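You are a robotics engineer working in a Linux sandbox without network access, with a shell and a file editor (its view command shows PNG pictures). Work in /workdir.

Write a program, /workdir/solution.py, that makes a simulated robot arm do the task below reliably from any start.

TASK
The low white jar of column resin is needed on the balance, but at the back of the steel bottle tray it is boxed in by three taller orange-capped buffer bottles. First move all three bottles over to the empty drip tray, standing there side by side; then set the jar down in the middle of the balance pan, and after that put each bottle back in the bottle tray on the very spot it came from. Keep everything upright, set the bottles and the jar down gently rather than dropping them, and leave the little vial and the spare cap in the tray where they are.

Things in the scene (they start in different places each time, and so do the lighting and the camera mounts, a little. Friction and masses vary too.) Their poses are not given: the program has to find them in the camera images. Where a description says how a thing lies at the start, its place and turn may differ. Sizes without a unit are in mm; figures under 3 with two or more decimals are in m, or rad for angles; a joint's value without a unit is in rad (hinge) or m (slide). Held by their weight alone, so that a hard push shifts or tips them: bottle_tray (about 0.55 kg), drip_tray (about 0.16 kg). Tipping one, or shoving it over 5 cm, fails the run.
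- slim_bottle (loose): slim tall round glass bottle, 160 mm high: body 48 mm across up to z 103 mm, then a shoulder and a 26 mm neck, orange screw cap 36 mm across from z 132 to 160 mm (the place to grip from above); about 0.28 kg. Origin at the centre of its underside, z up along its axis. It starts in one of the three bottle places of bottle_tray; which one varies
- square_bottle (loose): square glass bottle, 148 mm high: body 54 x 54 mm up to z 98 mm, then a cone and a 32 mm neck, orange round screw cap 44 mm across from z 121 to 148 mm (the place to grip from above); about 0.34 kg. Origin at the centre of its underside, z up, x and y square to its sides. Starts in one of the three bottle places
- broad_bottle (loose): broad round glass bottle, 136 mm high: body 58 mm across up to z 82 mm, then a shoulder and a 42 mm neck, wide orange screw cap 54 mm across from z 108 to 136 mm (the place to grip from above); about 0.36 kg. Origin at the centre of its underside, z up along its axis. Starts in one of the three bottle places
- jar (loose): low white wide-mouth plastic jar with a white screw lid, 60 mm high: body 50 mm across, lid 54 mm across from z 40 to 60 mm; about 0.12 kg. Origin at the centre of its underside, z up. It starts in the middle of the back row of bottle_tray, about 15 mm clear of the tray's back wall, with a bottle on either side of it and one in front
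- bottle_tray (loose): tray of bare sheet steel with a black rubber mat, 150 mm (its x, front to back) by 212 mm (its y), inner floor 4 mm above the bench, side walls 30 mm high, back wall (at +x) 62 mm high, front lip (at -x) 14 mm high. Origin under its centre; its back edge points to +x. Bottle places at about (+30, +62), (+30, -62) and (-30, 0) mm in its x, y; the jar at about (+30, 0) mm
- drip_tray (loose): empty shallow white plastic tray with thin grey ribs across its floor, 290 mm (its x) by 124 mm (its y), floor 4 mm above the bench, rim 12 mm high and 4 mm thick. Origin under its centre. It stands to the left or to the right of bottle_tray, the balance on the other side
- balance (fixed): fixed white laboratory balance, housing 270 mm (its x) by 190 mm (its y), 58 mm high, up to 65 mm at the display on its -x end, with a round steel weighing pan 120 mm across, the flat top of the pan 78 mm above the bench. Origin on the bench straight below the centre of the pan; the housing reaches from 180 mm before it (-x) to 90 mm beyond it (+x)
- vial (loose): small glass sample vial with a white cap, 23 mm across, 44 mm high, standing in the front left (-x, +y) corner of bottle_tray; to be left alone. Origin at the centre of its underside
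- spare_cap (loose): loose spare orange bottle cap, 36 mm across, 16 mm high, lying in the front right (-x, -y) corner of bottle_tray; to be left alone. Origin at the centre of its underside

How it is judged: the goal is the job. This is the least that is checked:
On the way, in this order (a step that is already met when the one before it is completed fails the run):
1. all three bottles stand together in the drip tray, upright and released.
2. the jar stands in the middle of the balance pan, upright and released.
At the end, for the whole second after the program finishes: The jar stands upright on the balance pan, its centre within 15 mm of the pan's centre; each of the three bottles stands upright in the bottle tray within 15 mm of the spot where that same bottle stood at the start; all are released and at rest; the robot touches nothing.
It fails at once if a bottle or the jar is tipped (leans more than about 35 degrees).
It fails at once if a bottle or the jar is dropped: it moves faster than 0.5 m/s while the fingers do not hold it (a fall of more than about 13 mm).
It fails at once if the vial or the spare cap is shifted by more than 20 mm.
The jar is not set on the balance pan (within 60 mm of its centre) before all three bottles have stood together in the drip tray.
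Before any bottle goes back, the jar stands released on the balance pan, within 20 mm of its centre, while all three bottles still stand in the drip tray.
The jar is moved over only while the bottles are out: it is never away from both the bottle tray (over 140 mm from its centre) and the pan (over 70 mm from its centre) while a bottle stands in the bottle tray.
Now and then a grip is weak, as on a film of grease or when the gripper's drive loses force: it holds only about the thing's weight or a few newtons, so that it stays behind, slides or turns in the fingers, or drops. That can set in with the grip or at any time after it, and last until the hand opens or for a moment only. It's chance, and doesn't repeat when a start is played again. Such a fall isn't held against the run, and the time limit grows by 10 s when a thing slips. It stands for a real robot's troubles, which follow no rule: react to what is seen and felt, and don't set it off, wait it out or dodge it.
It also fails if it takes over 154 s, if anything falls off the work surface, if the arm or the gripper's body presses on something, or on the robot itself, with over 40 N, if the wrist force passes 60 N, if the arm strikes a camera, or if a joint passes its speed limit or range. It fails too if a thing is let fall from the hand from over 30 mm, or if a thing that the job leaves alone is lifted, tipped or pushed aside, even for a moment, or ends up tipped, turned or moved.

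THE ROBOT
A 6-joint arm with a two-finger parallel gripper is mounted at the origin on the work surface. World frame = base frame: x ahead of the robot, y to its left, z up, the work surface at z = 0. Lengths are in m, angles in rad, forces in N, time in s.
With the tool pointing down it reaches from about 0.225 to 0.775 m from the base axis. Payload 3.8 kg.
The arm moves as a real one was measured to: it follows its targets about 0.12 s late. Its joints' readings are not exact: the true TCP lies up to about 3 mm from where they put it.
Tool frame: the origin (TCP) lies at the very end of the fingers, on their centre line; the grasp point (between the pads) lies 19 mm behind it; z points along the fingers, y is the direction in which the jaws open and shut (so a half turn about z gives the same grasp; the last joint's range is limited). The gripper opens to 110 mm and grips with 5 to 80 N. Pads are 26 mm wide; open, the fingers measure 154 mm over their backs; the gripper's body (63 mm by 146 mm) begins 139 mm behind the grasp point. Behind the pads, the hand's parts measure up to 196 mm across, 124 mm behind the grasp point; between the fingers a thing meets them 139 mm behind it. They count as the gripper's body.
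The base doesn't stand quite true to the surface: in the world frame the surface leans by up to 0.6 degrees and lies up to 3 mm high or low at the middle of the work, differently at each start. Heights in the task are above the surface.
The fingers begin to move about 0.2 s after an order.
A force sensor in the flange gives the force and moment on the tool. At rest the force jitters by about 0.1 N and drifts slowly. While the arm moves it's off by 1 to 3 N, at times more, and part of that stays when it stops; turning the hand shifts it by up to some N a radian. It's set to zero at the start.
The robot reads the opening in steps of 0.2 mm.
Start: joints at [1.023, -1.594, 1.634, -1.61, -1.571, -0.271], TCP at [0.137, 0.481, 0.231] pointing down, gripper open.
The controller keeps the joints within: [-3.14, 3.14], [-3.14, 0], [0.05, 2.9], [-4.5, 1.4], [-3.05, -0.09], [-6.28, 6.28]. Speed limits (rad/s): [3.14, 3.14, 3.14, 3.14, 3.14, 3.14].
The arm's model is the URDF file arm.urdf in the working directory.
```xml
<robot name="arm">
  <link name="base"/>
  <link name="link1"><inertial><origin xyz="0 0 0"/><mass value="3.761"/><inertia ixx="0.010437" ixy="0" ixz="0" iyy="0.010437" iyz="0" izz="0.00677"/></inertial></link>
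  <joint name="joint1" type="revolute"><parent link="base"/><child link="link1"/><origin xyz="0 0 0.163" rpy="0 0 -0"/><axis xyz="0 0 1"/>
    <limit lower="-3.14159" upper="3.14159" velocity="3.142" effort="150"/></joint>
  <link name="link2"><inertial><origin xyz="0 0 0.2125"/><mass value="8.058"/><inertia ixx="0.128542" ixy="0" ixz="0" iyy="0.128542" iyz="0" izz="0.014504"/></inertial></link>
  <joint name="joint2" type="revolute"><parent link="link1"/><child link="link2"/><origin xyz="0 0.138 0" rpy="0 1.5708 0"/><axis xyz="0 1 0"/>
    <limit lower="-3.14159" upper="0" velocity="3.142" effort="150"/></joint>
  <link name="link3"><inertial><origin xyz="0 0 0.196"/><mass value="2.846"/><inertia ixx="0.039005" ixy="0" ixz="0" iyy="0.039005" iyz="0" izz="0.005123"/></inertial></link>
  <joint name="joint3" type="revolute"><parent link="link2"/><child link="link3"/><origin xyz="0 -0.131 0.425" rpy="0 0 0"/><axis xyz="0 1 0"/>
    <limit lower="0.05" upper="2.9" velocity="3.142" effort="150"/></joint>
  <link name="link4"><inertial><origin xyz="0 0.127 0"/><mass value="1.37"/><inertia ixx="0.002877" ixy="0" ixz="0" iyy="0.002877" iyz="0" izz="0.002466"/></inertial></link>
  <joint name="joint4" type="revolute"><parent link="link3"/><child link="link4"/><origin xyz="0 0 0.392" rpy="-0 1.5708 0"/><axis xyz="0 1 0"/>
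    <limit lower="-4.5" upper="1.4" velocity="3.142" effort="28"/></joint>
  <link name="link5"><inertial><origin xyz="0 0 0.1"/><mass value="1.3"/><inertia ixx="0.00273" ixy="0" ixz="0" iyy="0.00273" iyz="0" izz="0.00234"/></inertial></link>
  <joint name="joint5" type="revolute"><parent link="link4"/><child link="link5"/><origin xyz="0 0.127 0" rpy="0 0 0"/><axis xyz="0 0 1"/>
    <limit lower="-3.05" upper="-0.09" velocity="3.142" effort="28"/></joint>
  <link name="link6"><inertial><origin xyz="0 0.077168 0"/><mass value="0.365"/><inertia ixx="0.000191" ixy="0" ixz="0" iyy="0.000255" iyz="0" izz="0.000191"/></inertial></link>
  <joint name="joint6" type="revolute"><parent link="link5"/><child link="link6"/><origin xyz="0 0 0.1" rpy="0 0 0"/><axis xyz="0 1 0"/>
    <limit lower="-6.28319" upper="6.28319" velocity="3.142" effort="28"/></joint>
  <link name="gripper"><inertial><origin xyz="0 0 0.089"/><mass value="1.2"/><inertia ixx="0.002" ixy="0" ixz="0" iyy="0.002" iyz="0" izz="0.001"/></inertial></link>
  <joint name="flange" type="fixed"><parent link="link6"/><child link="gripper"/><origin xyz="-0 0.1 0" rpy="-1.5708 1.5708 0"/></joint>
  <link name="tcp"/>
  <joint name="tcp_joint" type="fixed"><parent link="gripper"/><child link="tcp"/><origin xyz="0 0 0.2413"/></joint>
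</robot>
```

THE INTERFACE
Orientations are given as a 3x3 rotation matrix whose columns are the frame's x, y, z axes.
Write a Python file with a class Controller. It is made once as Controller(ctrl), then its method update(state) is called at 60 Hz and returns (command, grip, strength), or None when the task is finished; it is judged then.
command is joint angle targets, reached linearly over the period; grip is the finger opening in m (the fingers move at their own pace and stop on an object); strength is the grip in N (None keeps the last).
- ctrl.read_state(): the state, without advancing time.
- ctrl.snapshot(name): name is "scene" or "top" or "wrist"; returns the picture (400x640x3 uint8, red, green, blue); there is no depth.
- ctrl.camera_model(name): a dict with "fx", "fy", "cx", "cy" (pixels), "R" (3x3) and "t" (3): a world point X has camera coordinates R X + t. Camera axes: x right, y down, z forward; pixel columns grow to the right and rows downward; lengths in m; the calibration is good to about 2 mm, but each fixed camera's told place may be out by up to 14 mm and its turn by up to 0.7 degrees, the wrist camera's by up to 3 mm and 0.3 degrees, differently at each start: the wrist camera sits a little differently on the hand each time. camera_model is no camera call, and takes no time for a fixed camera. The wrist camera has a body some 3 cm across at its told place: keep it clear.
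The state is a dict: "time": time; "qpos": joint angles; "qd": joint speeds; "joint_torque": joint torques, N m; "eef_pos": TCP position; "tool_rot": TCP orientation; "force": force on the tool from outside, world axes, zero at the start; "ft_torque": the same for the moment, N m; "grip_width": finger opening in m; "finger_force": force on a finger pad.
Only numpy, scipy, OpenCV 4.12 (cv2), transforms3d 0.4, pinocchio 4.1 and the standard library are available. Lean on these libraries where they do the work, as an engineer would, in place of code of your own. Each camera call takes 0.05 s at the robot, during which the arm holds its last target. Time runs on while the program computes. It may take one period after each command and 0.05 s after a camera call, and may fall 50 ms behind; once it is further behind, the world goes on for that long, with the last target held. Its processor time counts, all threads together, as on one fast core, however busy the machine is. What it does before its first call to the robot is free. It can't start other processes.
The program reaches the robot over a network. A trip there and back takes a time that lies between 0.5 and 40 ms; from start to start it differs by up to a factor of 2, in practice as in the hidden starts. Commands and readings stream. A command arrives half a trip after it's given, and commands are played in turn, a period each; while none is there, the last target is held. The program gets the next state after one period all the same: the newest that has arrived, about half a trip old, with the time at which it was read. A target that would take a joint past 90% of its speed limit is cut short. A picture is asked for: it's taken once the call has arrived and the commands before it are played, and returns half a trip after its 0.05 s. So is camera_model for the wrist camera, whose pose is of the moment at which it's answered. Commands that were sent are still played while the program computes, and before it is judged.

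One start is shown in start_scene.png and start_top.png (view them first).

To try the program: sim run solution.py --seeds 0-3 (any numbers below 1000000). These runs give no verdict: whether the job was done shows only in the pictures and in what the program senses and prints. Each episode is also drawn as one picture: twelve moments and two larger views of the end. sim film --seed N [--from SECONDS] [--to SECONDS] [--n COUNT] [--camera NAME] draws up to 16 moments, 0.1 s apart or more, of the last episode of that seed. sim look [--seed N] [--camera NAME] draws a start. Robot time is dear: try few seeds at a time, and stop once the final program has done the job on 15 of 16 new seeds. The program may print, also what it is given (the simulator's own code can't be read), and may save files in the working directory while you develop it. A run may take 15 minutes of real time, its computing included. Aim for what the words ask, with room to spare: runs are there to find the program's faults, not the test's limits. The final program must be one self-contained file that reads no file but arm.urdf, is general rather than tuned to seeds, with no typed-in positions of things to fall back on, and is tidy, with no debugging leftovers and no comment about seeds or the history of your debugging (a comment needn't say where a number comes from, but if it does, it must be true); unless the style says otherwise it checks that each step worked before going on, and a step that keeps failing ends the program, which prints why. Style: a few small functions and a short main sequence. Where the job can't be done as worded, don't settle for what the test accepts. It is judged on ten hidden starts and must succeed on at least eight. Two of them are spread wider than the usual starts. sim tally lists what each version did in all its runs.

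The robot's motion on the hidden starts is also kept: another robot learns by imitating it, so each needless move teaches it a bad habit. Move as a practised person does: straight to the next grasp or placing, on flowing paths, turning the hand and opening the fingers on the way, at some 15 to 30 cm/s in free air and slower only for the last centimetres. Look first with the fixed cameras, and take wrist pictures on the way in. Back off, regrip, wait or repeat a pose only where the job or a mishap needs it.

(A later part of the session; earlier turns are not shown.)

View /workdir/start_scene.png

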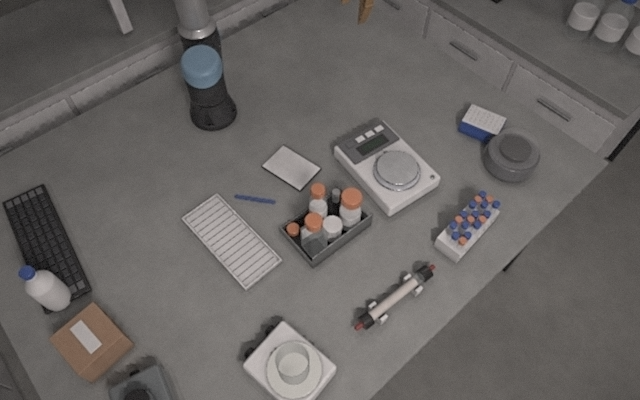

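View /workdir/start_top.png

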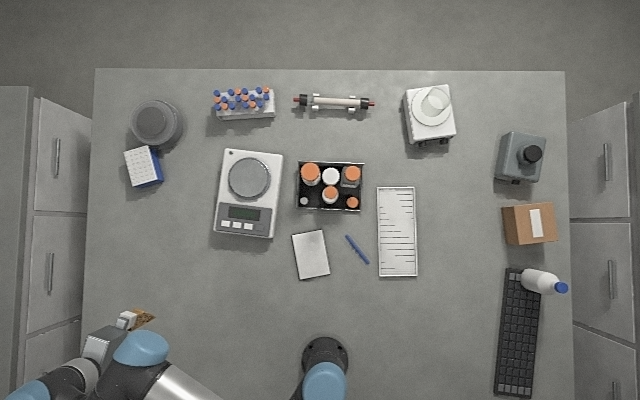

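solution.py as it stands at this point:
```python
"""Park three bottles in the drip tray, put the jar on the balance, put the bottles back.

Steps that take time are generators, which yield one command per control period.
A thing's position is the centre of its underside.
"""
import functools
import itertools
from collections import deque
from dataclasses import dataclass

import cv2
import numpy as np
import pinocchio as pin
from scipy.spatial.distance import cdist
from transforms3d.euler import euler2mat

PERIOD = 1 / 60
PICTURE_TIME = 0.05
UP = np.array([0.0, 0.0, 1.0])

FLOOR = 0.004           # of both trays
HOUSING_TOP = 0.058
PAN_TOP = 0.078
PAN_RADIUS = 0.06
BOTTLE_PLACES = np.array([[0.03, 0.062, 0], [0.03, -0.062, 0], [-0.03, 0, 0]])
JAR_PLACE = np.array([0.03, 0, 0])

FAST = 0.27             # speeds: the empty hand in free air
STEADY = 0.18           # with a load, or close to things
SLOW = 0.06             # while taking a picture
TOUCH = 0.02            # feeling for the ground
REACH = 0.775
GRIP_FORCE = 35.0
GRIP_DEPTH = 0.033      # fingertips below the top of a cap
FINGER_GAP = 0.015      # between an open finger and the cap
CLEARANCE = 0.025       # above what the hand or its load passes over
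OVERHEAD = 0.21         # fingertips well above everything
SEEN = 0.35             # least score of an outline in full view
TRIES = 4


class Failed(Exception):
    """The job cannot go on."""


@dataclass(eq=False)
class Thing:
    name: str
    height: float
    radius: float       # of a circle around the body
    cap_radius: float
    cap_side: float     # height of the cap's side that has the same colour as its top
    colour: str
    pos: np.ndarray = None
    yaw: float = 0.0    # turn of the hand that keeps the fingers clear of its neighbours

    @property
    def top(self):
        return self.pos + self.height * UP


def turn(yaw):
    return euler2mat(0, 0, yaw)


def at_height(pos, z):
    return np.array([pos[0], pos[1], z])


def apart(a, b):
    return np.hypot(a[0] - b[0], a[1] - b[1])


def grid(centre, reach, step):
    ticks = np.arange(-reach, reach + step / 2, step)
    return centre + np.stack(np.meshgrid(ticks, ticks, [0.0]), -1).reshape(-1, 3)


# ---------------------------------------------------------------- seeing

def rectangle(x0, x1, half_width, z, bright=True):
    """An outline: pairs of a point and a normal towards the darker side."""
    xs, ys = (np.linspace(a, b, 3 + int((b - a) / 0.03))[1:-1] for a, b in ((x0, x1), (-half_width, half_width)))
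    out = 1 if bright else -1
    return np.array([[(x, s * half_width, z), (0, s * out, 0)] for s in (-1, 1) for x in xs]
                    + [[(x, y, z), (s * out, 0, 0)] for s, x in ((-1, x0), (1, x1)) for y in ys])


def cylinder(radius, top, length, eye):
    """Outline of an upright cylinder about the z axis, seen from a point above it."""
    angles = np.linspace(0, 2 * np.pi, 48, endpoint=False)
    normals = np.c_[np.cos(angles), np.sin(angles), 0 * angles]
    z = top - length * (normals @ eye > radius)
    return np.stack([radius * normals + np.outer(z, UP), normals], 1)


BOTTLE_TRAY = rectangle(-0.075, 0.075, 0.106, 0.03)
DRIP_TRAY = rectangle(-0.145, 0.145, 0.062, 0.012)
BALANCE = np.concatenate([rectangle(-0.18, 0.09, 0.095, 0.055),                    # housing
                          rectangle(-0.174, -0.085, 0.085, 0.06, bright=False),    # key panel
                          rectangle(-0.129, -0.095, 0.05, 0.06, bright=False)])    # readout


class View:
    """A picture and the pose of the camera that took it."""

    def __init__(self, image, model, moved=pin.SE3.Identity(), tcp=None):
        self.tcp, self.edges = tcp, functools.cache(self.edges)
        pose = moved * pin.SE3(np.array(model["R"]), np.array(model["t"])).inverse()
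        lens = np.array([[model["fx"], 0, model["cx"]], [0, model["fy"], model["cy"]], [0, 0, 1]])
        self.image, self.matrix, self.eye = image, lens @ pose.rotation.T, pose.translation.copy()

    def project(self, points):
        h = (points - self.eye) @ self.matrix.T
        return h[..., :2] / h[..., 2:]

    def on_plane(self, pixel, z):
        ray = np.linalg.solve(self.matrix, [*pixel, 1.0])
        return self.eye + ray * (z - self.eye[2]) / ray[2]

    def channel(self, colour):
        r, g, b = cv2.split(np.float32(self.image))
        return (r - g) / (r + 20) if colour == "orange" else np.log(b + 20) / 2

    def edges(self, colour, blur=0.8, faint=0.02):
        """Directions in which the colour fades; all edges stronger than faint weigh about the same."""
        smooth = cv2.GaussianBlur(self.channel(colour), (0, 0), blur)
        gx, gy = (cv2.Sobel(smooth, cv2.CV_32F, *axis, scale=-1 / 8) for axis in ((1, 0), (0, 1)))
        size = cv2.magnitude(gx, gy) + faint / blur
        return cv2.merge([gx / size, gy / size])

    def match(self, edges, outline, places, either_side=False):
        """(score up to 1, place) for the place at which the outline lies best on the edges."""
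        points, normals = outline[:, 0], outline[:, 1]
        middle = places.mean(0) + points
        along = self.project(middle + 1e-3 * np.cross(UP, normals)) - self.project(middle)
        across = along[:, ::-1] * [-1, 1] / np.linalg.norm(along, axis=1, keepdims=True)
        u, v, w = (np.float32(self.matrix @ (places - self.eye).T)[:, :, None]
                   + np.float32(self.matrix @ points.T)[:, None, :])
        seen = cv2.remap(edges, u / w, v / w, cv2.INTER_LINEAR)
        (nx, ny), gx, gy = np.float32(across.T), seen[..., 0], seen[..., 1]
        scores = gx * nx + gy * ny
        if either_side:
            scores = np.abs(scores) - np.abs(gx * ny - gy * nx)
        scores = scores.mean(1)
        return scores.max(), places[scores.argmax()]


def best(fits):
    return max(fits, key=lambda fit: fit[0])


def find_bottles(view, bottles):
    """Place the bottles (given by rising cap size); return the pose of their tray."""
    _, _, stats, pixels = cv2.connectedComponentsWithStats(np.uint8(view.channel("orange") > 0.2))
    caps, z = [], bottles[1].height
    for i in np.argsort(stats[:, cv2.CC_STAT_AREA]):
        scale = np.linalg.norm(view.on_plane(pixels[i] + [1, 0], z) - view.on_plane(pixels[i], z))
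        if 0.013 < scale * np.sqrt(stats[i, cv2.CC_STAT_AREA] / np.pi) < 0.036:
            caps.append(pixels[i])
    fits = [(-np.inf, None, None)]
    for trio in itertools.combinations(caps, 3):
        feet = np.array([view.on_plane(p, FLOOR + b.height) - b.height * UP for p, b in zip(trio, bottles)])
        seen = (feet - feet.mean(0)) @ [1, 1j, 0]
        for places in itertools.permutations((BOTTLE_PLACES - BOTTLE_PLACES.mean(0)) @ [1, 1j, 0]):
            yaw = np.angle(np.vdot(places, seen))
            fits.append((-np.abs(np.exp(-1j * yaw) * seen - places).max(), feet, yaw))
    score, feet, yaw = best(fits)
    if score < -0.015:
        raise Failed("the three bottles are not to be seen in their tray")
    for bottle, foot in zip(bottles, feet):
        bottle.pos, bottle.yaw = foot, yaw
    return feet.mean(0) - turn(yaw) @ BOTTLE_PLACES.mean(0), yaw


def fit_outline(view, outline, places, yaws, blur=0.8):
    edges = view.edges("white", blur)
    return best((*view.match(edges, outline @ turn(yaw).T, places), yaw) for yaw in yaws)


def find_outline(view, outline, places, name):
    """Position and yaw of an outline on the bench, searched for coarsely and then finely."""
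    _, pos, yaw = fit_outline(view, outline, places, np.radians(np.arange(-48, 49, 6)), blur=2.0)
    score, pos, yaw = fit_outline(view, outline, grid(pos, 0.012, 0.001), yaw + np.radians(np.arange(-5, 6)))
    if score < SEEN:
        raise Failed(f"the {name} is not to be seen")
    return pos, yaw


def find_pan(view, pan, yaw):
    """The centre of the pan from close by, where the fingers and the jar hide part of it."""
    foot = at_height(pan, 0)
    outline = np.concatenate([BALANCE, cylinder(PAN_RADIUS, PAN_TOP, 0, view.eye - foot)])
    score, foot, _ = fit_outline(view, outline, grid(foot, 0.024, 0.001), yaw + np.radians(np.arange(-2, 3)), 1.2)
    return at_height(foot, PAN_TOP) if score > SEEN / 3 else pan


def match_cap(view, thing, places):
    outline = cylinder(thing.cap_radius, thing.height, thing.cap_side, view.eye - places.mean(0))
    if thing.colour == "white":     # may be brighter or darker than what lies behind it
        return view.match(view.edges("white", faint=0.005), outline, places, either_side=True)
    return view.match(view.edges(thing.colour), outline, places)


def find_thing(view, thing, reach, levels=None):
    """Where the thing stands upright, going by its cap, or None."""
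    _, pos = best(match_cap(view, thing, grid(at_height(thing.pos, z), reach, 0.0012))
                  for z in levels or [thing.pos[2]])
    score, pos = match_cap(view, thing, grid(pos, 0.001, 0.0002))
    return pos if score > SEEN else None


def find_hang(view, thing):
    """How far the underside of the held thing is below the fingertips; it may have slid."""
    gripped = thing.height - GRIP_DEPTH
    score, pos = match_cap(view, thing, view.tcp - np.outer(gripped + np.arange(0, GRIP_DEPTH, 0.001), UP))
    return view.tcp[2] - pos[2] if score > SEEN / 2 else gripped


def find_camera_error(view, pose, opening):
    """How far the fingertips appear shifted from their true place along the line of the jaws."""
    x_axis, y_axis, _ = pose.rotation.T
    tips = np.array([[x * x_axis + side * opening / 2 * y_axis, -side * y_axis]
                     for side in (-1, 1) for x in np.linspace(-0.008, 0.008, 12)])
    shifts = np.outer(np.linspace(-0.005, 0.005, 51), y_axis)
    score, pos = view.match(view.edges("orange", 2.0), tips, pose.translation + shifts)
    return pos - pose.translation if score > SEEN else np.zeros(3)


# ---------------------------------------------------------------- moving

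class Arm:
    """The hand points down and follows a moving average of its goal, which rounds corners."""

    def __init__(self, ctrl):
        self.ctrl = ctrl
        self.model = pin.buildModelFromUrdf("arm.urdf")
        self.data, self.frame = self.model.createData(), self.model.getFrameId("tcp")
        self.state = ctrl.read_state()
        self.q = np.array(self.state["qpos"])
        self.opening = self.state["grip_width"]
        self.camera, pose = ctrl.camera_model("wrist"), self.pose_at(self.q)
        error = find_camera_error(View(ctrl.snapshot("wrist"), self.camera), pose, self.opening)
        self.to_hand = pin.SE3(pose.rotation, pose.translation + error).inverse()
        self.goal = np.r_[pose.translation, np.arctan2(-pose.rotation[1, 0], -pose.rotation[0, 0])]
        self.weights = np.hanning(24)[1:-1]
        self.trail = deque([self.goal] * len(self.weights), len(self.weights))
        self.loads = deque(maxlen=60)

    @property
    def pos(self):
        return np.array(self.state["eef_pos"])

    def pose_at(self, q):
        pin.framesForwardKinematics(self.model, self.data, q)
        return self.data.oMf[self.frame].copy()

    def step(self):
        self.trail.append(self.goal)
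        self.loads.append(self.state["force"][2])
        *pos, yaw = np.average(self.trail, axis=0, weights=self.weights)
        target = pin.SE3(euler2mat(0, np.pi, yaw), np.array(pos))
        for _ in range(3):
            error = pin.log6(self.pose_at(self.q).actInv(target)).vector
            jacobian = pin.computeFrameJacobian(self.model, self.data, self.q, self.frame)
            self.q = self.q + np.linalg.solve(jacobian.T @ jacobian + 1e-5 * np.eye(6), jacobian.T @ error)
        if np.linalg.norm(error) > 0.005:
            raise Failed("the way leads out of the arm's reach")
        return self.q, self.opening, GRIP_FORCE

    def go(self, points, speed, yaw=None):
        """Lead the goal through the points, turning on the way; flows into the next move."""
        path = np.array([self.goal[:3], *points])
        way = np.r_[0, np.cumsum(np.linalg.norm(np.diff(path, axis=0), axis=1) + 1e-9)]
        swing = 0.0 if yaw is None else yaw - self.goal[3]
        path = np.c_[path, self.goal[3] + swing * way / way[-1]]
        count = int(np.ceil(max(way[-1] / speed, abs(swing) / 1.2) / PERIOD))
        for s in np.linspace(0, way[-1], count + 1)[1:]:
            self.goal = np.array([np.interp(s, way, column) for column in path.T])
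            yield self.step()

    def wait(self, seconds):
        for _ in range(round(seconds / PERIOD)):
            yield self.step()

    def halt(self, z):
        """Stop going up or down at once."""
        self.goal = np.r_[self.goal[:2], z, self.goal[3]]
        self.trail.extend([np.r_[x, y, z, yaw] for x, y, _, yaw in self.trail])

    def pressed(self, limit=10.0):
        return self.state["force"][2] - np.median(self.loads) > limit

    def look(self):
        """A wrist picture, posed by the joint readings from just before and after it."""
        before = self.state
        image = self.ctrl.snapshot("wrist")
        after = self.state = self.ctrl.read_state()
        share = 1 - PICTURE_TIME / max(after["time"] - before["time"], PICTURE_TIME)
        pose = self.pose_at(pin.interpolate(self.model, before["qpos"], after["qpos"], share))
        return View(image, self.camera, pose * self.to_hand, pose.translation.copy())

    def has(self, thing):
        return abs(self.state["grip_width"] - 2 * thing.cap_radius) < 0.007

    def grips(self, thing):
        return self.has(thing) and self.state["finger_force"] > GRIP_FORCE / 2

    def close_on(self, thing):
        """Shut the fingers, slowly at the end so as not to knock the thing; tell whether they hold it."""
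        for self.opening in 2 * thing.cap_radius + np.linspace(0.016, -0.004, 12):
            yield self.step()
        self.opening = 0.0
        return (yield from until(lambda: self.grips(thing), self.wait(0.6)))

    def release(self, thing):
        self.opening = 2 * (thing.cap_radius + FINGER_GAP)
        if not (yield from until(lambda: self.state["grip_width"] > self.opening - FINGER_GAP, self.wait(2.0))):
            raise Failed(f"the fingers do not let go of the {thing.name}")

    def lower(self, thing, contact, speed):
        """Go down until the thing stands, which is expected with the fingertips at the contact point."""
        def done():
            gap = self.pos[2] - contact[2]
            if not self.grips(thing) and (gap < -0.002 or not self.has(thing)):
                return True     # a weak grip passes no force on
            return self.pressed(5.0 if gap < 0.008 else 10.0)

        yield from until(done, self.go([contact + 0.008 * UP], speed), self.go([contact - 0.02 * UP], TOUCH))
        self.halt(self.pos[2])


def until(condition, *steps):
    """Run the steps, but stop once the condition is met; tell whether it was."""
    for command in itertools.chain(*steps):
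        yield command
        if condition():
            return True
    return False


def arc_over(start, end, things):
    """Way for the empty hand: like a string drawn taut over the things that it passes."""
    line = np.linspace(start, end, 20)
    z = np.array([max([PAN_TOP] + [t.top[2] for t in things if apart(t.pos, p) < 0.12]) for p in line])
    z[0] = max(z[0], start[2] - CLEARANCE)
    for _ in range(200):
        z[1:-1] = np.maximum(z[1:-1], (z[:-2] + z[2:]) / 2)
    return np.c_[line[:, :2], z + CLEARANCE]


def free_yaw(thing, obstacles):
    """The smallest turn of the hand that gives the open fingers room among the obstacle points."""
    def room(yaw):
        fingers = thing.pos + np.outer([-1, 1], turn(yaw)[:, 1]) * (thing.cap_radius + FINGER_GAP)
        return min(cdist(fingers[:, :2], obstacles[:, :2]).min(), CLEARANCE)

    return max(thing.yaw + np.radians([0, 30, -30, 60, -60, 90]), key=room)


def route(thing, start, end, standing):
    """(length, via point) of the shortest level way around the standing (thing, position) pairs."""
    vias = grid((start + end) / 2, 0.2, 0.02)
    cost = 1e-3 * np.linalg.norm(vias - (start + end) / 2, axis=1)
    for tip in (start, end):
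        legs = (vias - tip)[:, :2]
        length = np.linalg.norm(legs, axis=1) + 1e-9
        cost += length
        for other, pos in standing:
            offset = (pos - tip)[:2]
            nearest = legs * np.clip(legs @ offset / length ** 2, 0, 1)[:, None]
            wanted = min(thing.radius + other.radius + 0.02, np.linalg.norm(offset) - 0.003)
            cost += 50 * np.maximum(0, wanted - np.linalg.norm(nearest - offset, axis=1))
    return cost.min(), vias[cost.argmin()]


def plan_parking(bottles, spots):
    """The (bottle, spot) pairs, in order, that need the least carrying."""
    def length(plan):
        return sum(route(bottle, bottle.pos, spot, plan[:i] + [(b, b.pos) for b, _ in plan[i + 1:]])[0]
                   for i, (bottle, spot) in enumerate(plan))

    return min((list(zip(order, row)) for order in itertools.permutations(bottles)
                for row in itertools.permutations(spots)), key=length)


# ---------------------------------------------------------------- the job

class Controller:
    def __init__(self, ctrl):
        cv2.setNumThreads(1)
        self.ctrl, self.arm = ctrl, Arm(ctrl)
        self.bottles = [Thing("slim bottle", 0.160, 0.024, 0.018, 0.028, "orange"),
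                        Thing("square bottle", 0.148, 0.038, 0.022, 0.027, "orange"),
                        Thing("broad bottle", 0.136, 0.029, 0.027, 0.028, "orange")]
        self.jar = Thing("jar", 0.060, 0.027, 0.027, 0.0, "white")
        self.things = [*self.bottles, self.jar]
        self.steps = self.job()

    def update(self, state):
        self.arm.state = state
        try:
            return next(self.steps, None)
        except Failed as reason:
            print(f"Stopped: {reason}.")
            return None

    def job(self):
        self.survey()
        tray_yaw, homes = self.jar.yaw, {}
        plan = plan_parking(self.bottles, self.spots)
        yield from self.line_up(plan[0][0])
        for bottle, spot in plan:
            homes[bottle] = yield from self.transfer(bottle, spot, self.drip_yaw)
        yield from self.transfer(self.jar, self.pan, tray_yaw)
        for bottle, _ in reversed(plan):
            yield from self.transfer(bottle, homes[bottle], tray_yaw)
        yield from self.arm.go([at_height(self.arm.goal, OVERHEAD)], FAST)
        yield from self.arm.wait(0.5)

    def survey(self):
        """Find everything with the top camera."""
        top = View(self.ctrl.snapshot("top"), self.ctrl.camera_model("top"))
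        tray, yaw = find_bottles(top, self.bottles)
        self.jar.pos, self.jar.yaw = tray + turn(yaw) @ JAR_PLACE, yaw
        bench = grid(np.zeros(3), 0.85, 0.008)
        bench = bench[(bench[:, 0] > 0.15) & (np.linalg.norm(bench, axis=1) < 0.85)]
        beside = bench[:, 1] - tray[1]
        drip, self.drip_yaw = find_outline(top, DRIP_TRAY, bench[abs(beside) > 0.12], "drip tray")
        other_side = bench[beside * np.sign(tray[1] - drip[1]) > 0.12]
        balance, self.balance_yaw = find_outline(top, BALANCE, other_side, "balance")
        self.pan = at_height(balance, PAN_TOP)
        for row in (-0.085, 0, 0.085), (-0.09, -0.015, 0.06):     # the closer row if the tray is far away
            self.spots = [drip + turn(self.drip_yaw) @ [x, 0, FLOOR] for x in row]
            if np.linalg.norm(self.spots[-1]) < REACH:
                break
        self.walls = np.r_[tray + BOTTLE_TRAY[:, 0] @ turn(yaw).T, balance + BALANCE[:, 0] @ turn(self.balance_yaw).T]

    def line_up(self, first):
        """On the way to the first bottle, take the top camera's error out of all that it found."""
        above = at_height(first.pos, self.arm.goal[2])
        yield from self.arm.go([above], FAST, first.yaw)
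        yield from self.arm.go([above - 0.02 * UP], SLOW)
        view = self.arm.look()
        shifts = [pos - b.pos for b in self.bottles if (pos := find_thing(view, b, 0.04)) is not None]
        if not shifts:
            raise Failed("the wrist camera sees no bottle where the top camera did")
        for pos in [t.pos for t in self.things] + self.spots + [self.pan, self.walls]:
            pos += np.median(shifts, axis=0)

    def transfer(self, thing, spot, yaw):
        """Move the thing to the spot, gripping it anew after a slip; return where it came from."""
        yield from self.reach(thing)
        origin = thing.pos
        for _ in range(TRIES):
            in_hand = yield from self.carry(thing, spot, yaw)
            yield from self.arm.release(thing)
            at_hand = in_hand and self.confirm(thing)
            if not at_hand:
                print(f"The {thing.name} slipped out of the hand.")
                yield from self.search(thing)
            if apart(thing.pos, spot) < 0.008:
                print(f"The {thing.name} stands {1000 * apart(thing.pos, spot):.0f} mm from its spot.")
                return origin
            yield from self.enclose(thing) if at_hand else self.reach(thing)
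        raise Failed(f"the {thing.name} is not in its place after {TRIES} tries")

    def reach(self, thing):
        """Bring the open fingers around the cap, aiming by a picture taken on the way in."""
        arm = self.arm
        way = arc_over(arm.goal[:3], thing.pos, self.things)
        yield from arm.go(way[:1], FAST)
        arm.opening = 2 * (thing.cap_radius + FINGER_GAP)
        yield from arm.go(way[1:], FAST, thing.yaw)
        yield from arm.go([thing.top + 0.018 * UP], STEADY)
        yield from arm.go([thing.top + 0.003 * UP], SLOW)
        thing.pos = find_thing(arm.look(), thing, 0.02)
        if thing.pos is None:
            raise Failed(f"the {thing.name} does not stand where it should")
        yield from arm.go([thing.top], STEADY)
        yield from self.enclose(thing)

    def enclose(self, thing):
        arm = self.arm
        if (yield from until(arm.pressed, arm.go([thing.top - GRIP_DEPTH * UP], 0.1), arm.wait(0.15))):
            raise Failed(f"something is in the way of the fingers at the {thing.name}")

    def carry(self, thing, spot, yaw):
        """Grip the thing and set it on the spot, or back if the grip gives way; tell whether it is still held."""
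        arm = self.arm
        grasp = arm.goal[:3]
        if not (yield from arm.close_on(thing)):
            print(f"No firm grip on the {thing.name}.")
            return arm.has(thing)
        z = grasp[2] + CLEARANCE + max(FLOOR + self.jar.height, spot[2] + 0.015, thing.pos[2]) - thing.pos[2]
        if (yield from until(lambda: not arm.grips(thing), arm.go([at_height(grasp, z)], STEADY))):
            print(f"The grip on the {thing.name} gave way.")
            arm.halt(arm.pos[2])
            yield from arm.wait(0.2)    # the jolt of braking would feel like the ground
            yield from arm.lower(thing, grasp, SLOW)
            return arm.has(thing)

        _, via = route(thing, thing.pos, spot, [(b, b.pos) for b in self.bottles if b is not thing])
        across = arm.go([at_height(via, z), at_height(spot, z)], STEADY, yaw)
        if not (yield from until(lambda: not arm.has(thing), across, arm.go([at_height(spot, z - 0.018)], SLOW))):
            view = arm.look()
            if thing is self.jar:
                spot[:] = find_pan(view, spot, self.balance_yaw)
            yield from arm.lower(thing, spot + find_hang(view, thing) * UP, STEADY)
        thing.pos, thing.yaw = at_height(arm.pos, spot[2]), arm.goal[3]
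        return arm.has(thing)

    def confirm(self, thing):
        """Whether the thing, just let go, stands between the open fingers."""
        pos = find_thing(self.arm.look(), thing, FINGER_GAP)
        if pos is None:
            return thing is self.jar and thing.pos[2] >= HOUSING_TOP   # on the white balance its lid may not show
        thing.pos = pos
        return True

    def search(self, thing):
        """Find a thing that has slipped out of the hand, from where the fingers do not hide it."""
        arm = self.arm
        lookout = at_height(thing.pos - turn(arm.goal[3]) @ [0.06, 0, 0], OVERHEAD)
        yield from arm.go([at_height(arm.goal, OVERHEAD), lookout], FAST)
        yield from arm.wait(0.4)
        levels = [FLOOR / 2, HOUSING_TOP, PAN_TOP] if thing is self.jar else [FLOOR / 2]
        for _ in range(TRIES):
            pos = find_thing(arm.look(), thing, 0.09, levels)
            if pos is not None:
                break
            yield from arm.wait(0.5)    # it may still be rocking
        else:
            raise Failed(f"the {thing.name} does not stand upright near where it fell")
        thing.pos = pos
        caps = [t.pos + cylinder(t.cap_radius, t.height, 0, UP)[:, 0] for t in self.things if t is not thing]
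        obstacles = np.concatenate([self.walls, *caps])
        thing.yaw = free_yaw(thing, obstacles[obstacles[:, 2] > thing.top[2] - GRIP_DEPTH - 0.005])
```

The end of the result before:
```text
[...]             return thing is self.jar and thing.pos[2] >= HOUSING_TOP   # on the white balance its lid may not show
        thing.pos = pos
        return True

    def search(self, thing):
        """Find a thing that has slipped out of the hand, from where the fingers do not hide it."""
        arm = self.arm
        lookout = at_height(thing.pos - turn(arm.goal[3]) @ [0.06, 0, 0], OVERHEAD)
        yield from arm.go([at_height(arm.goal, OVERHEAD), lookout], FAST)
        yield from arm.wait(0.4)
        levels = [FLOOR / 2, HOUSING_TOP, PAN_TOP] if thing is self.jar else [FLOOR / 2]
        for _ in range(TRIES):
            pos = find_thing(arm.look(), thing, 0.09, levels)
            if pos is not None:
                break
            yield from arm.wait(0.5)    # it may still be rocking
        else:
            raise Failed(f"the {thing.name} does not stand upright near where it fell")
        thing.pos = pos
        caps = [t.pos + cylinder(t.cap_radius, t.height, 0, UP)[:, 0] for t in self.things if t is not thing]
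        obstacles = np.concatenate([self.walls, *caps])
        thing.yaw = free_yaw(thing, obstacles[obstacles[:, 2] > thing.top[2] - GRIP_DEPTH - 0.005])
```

```bash
cd /workdir; cat > dev/fin.py <<'E'
import re,sys,cv2,numpy as np
t=open(sys.argv[1]).read()
for b in re.split(r'(?=seed \d+: )',t)[1:]:
    L=b.splitlines(); print(L[0][:30],L[1][L[1].index('{'):],re.findall(r'stands (\d+) mm',b),[l.strip() for l in L[3:] if l.startswith('  ') and 'from its spot' not in l])
T=[]
for s,f in re.findall(r'seed (\d+) drawn, picture: (\S+)',t):
    im=cv2.imread(f); a=np.hstack([np.vstack([im[225:450,600:900],im[450:675,900:]]),im[675:1125,:600]]); a=np.ascontiguousarray(a); cv2.putText(a,s,(310,45),0,.8,(0,255,255),2); T.append(a)
cv2.imwrite('dev/s.png',np.vstack([np.hstack(T[i:i+2]) for i in range(0,len(T),2)]))
E
sim run solution.py --seeds 1000-1007 > dev/f1.txt; python3 dev/fin.py dev/f1.txt
```

View /workdir/dev/s.png

```text
seed 1000: ran (56.08 s, 0.17  {'wrist_N': 12.62, 'joint_speed': 0.22} ['1', '1', '1', '4', '1', '0', '1'] ['The grip on the jar gave way.']
seed 1001: ran (63.75 s, 0.17  {'wrist_N': 11.39, 'joint_speed': 0.2} ['2', '1', '2', '2', '1', '0', '1'] []
seed 1002: ran (55.44 s, 0.16  {'wrist_N': 11.9, 'joint_speed': 0.21} ['2', '0', '1', '1', '3', '0', '1'] []
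seed 1003: ran (64.8 s, 0.15 s {'wrist_N': 10.68, 'joint_speed': 0.23} ['1', '1', '2', '1', '2', '1', '2'] []
seed 1004: ran (56.91 s, 0.17  {'wrist_N': 11.53, 'joint_speed': 0.21} ['1', '1', '1', '2', '1', '0', '0'] []
seed 1005: ran (53.63 s, 0.2 s {'wrist_N': 13.38, 'joint_speed': 0.2} ['2', '2', '1', '4', '1', '1', '2'] []
seed 1006: ran (54.6 s, 0.16 s {'wrist_N': 11.31, 'joint_speed': 0.24} ['2', '1', '2', '2', '2', '1', '2'] []
seed 1007: ran (57.59 s, 0.18  {'wrist_N': 9.02, 'joint_speed': 0.22} ['3', '2', '3', '6', '2', '1', '2'] []
```

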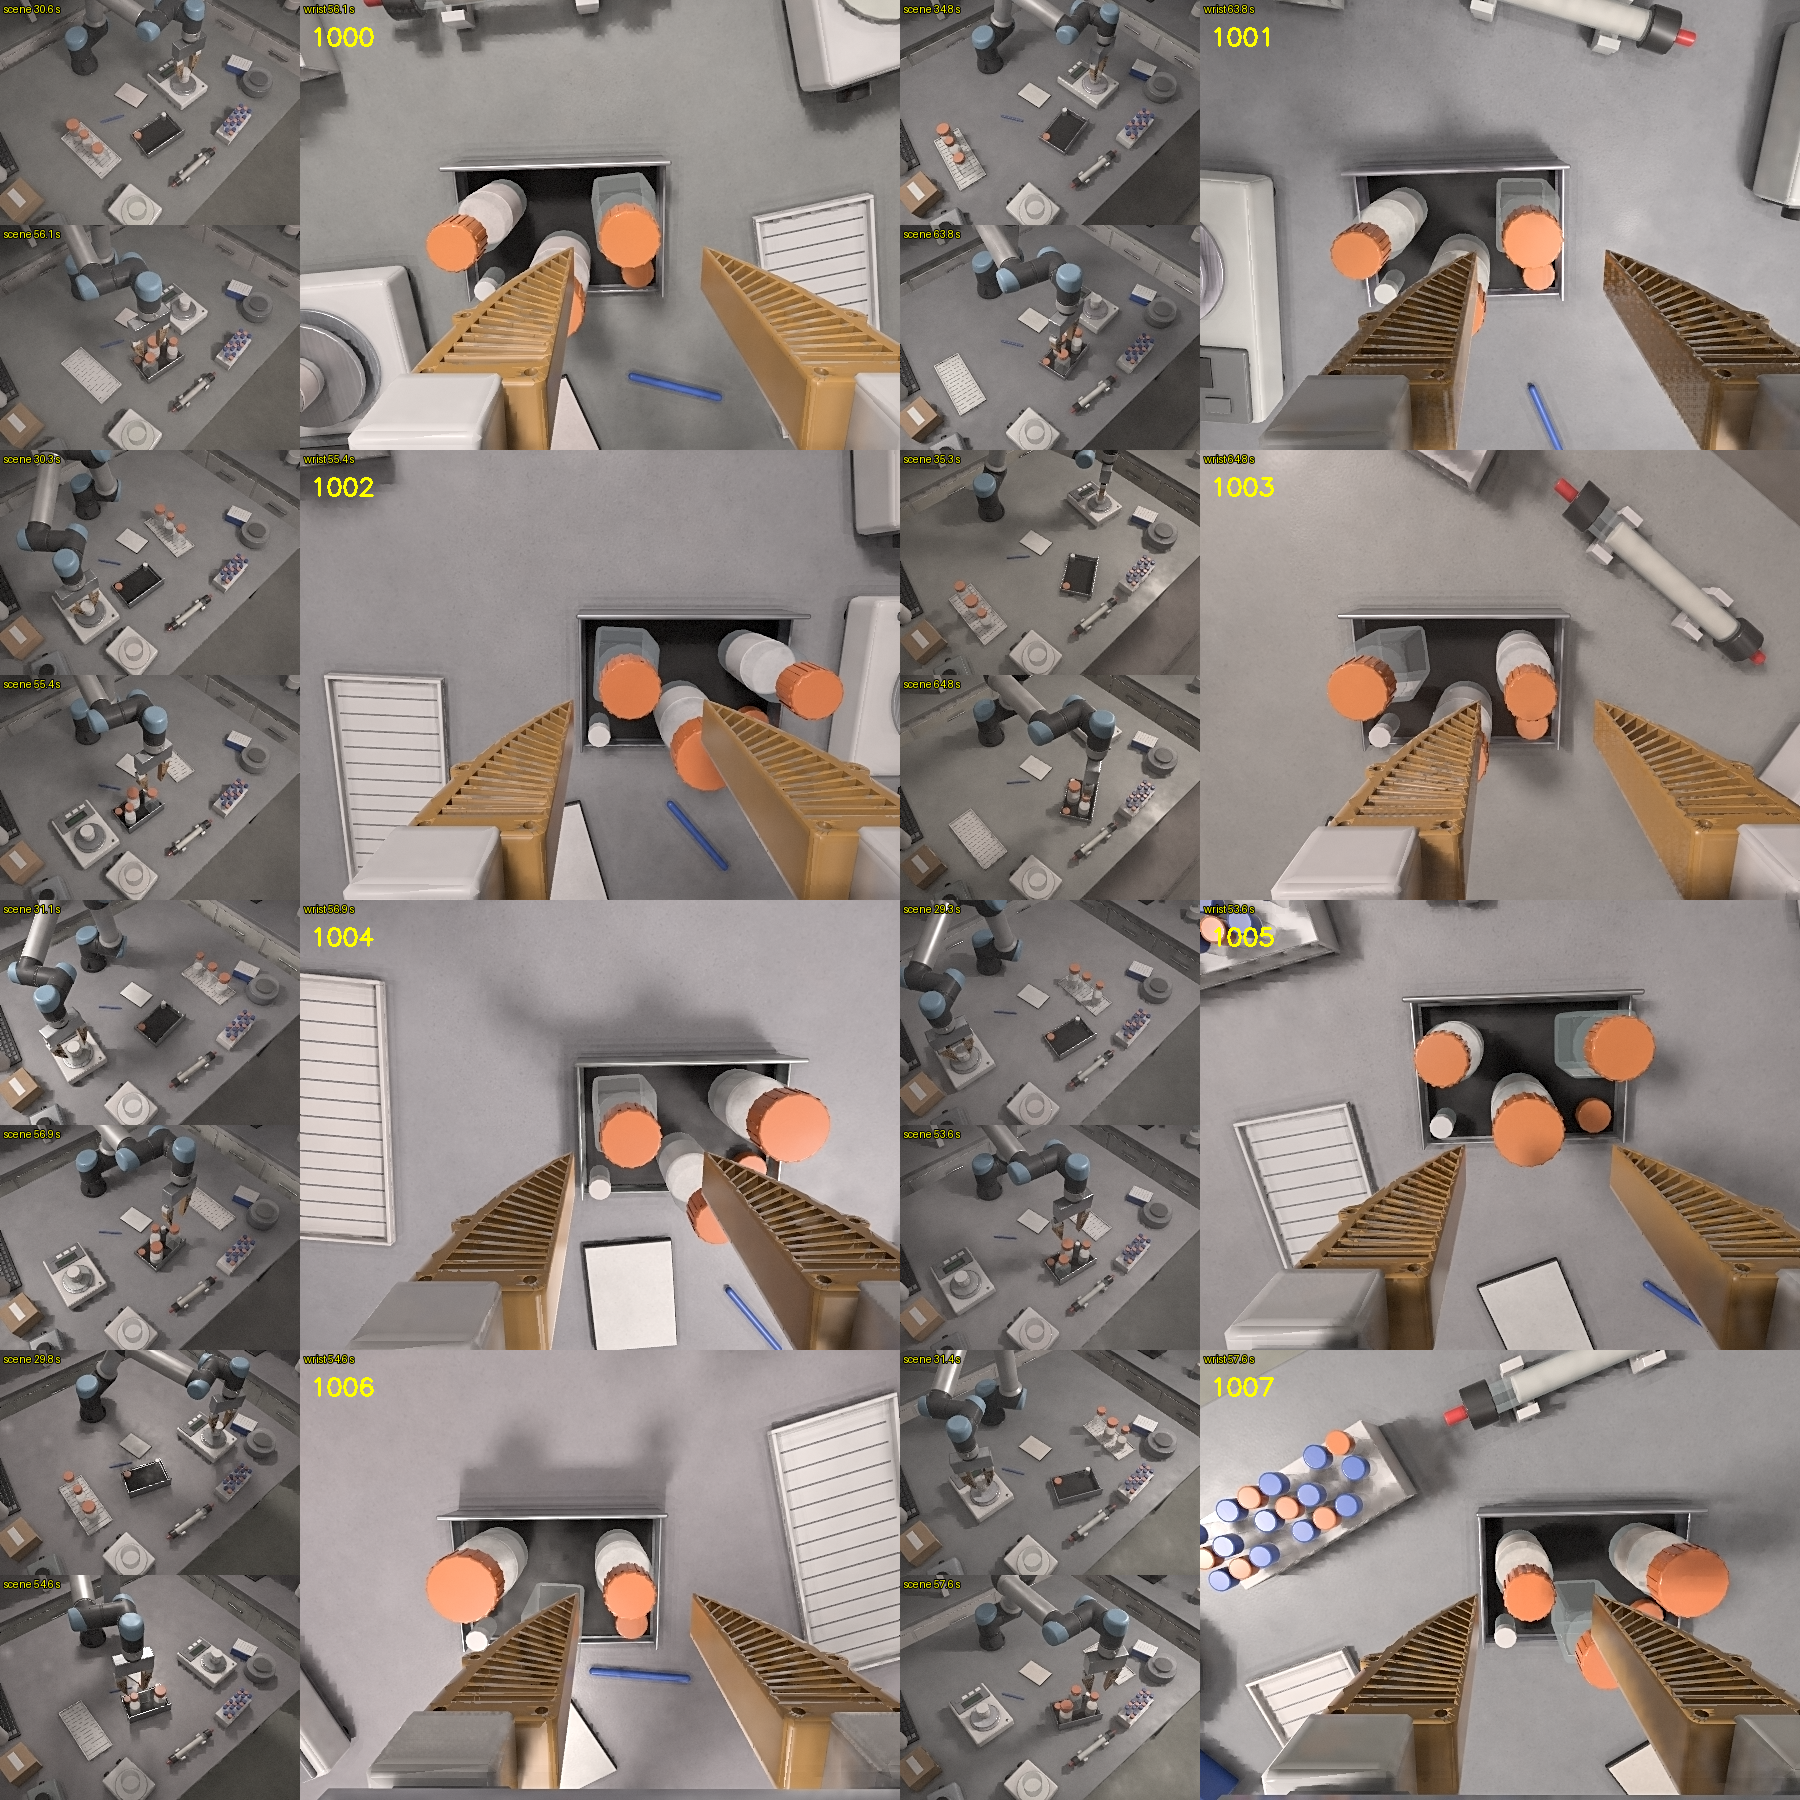

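```bash
cd /workdir; sim run solution.py --seeds 1008-1015 > dev/f2.txt; python3 dev/fin.py dev/f2.txt; sim tally | tail -20
python3 - <<'E'
import re,cv2,numpy as np
t=open('dev/f1.txt').read()+open('dev/f2.txt').read(); T=[]
for s,f in re.findall(r'seed (\d+) drawn, picture: (\S+)',t):
    a=cv2.imread(f)[780:1010,680:1120].copy(); cv2.putText(a,s,(5,220),0,.6,(0,255,255),2); T.append(a)
cv2.imwrite('dev/m.png',np.vstack([np.hstack(T[i:i+4]) for i in range(0,16,4)]))
E
```

View /workdir/dev/s.png

View /workdir/dev/m.png

```text
seed 1008: ran (56.78 s, 0.2 s {'wrist_N': 11.01, 'joint_speed': 0.32} ['1', '3', '2', '0', '2', '2', '1'] []
seed 1009: ran (55.73 s, 0.17  {'wrist_N': 12.92, 'joint_speed': 0.21} ['2', '1', '2', '3', '0', '1', '0'] []
seed 1010: ran (52.7 s, 0.18 s {'wrist_N': 10.85, 'joint_speed': 0.3} ['2', '2', '1', '2', '0', '1', '1'] []
seed 1011: ran (51.67 s, 0.19  {'wrist_N': 11.56, 'joint_speed': 0.2} ['1', '1', '0', '0', '1', '0', '0'] []
seed 1012: ran (53.18 s, 0.18  {'wrist_N': 11.21, 'joint_speed': 0.28} ['2', '2', '2', '0', '1', '2', '1'] []
seed 1013: ran (58.85 s, 0.15  {'wrist_N': 9.68, 'joint_speed': 0.24} ['2', '1', '2', '3', '1', '1', '2'] []
seed 1014: ran (58.08 s, 0.17  {'wrist_N': 8.86, 'joint_speed': 0.19} ['2', '1', '2', '3', '2', '0', '1'] []
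seed 1015: ran (57.41 s, 0.14  {'wrist_N': 13.45, 'joint_speed': 0.25} ['2', '2', '3', '1', '3', '2', '2'] []
versions 1-2: 18 runs
version 3, dev/run.py: 4 runs, on seeds 1-4; peak wrist force 15 N, highest fall 0 mm, largest shift of a thing to be left alone 2 mm
version 4, dev/run_inj.py: 1 runs, on seeds 5; peak wrist force 12 N, highest fall 0 mm, largest shift of a thing to be left alone 597 mm
version 5, dev/run_inj.py: 1 runs, on seeds 3; peak wrist force 10 N, highest fall 0 mm, largest shift of a thing to be left alone 544 mm
version 6, dev/run_inj.py: 1 runs, on seeds 5; peak wrist force 14 N, highest fall 73 mm, largest shift of a thing to be left alone 444 mm
version 7, dev/run_inj.py: 1 runs, on seeds 3; peak wrist force 11 N, highest fall 86 mm, largest shift of a thing to be left alone 461 mm
version 8, dev/run_inj.py: 1 runs, on seeds 5; peak wrist force 0 N, highest fall 0 mm, largest shift of a thing to be left alone 0 mm
version 9, dev/run_inj.py: 1 runs, on seeds 3; peak wrist force 0 N, highest fall 0 mm, largest shift of a thing to be left alone 0 mm
version 10, dev/run_inj.py: 1 runs, on seeds 5; peak wrist force 11 N, highest fall 55 mm, largest shift of a thing to be left alone 2 mm
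version 11, dev/run_inj.py: 1 runs, on seeds 3; peak wrist force 4 N, highest fall 72 mm, largest shift of a thing to be left alone 545 mm
version 12, dev/run.py: 8 runs, on seeds 6-13; peak wrist force 13 N, highest fall 0 mm, largest shift of a thing to be left alone 3 mm
version 13, dev/run_inj.py: 1 runs, on seeds 8; peak wrist force 10 N, highest fall 3 mm, largest shift of a thing to be left alone 2 mm
version 14, solution.py as it stands: 16 runs, on seeds 1000-1015; peak wrist force 13 N, highest fall 0 mm, largest shift of a thing to be left alone 3 mm
```

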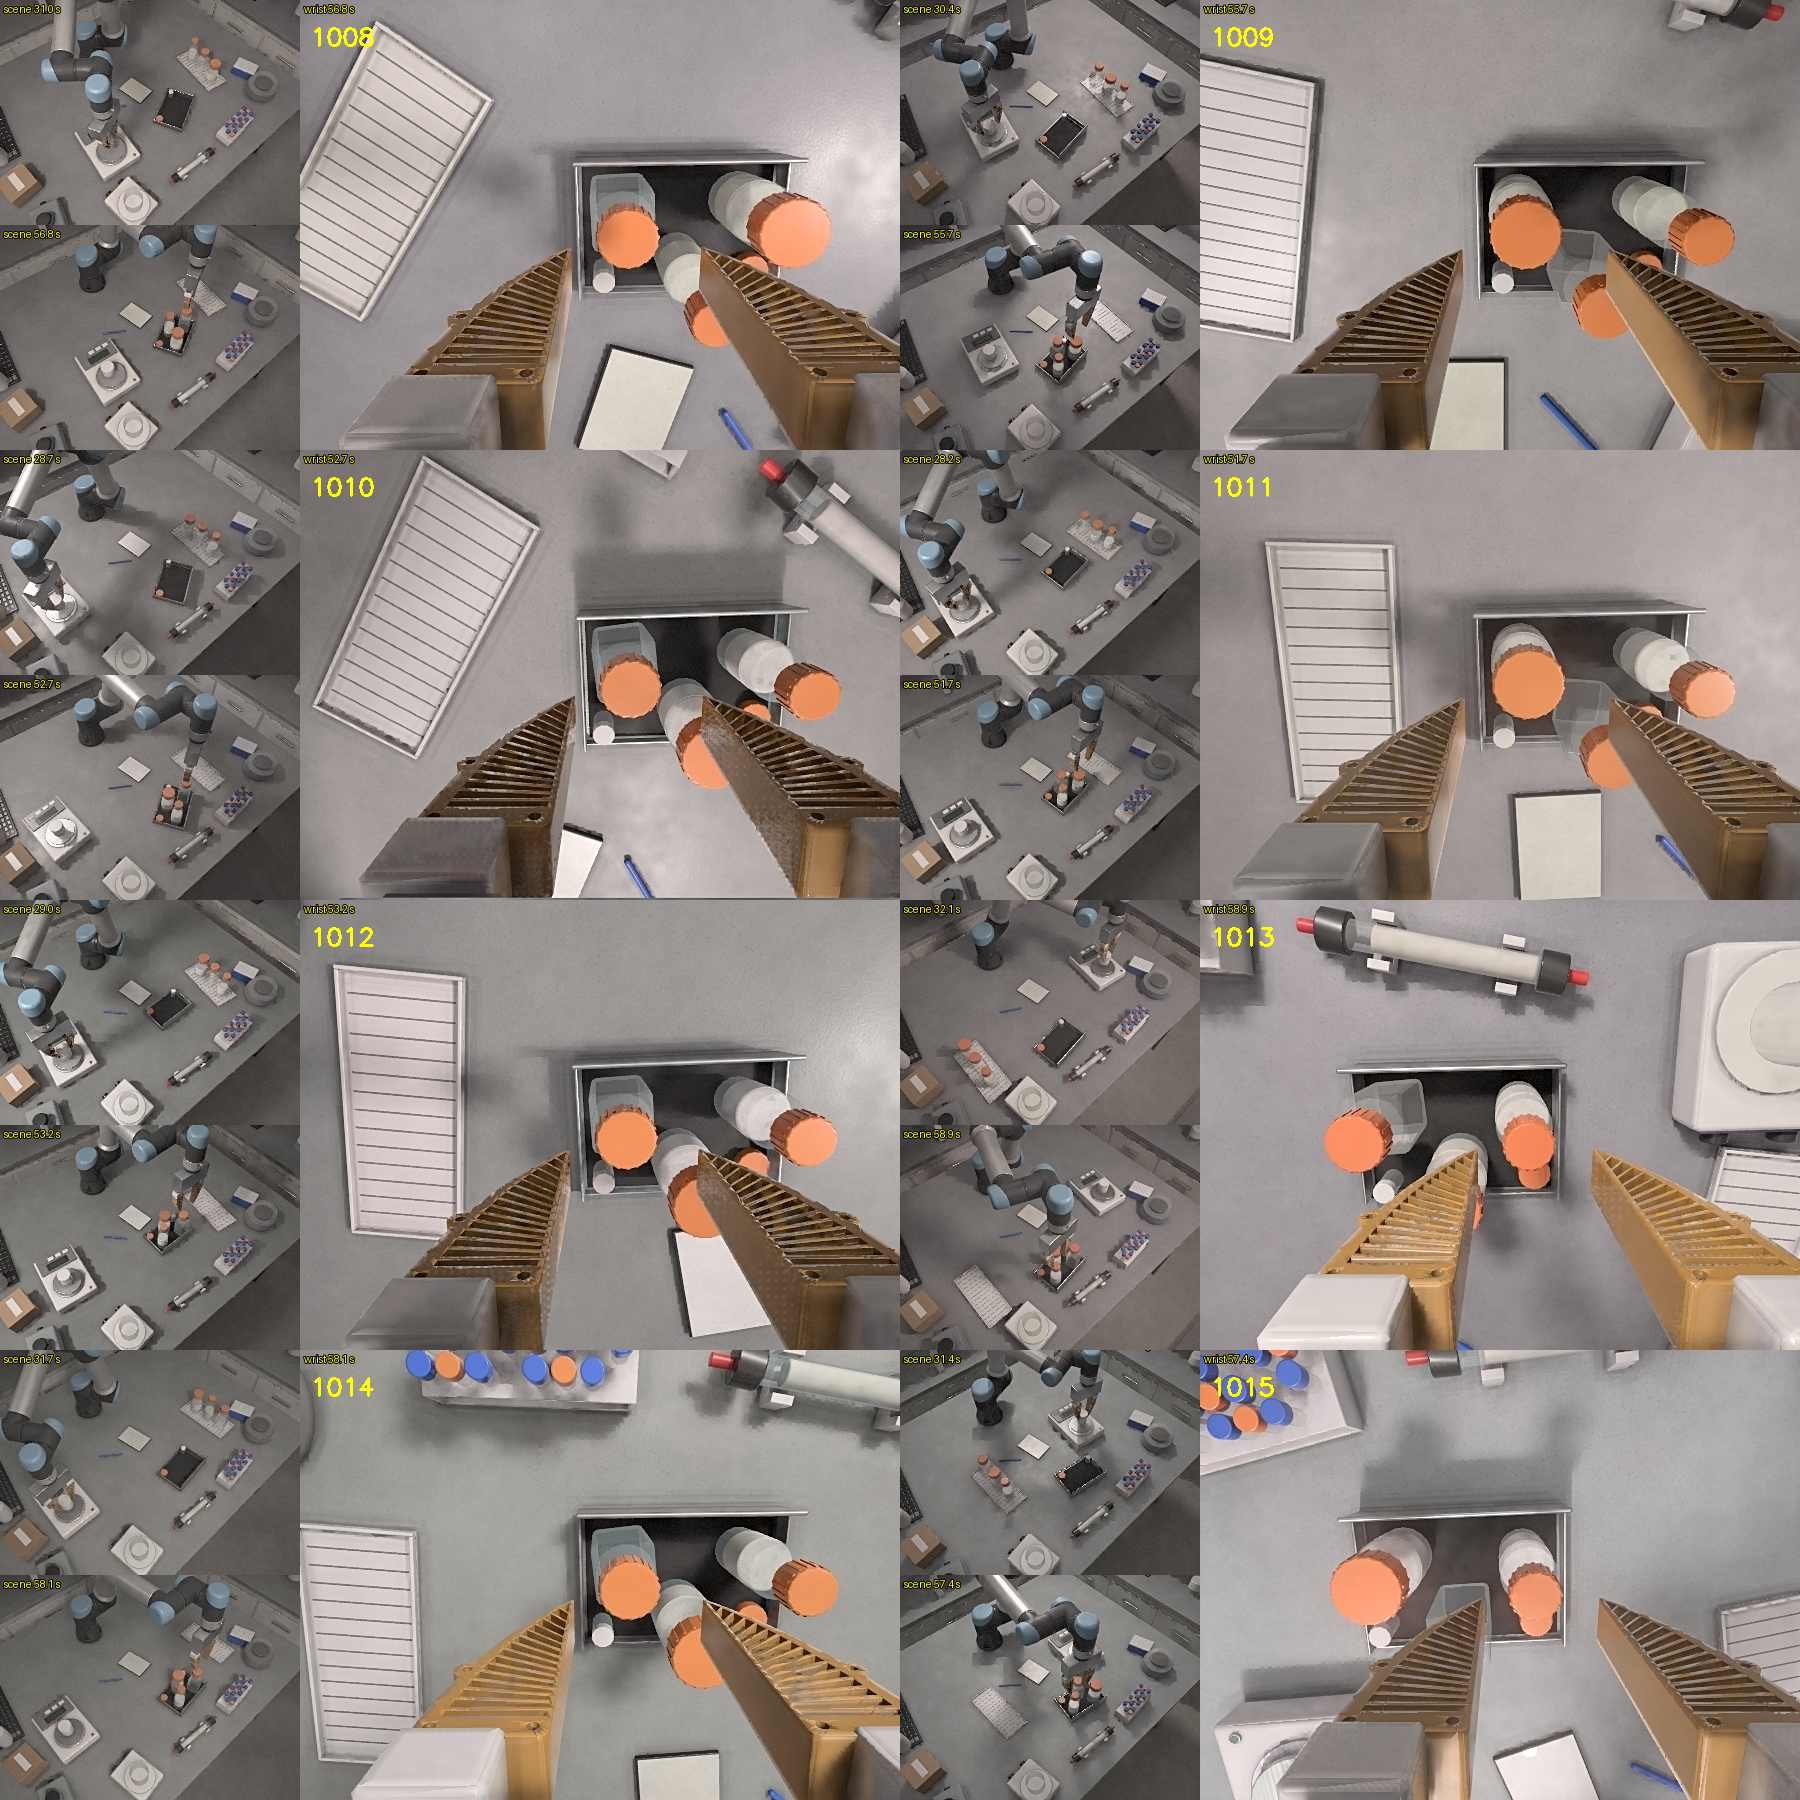

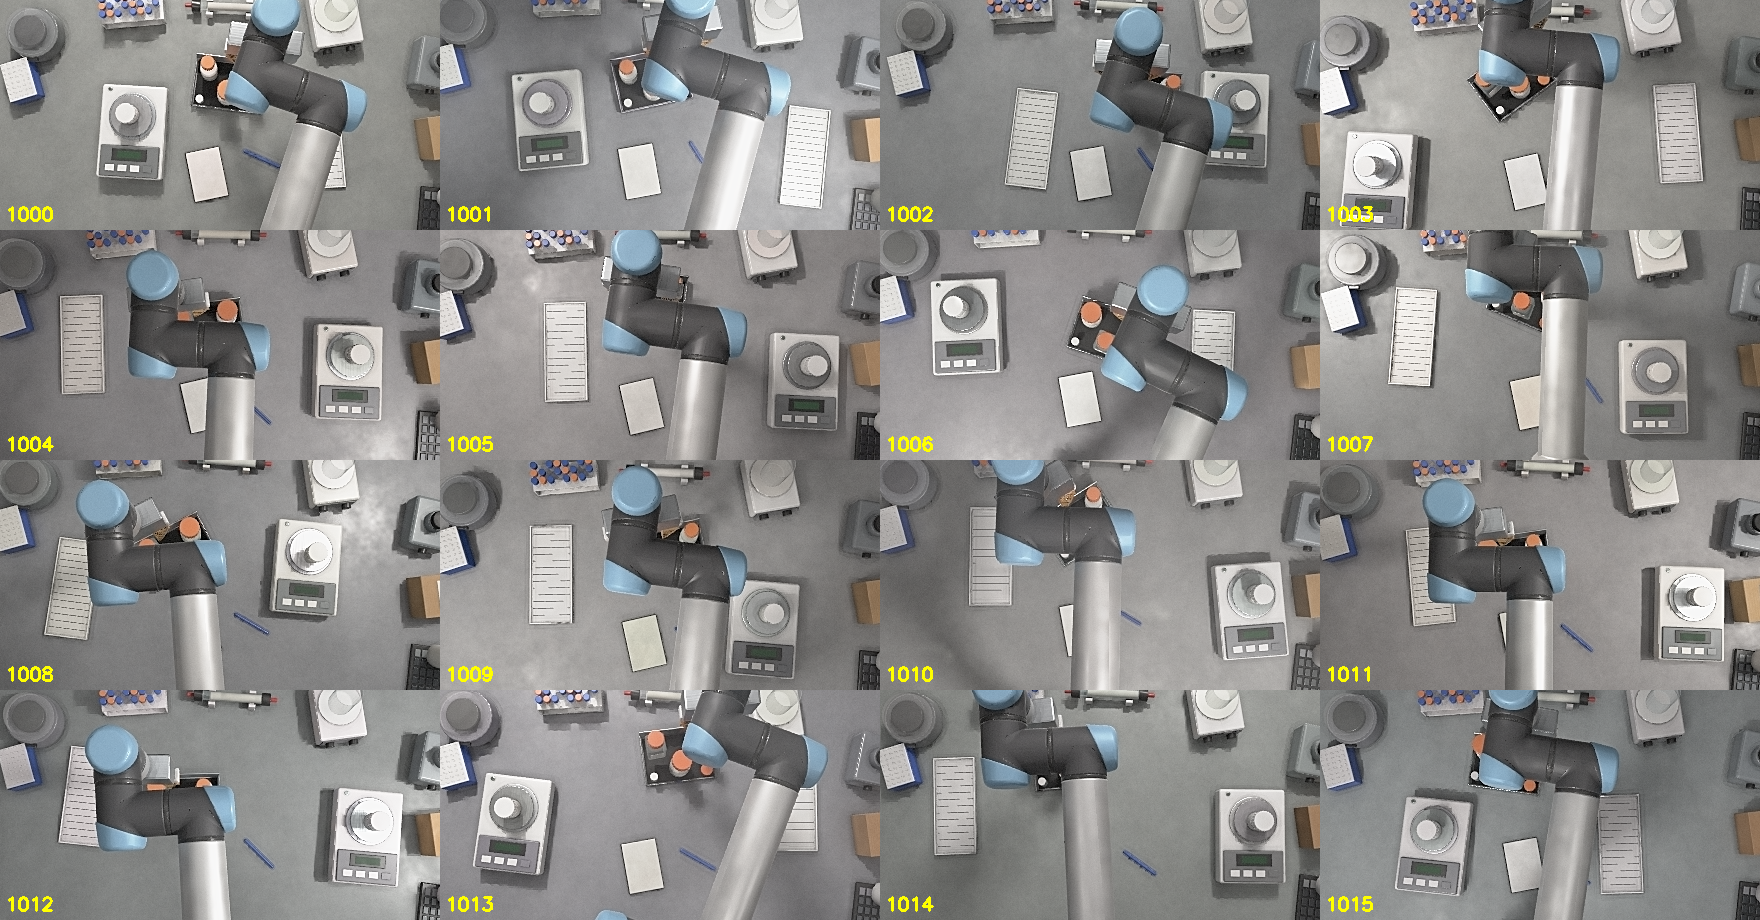

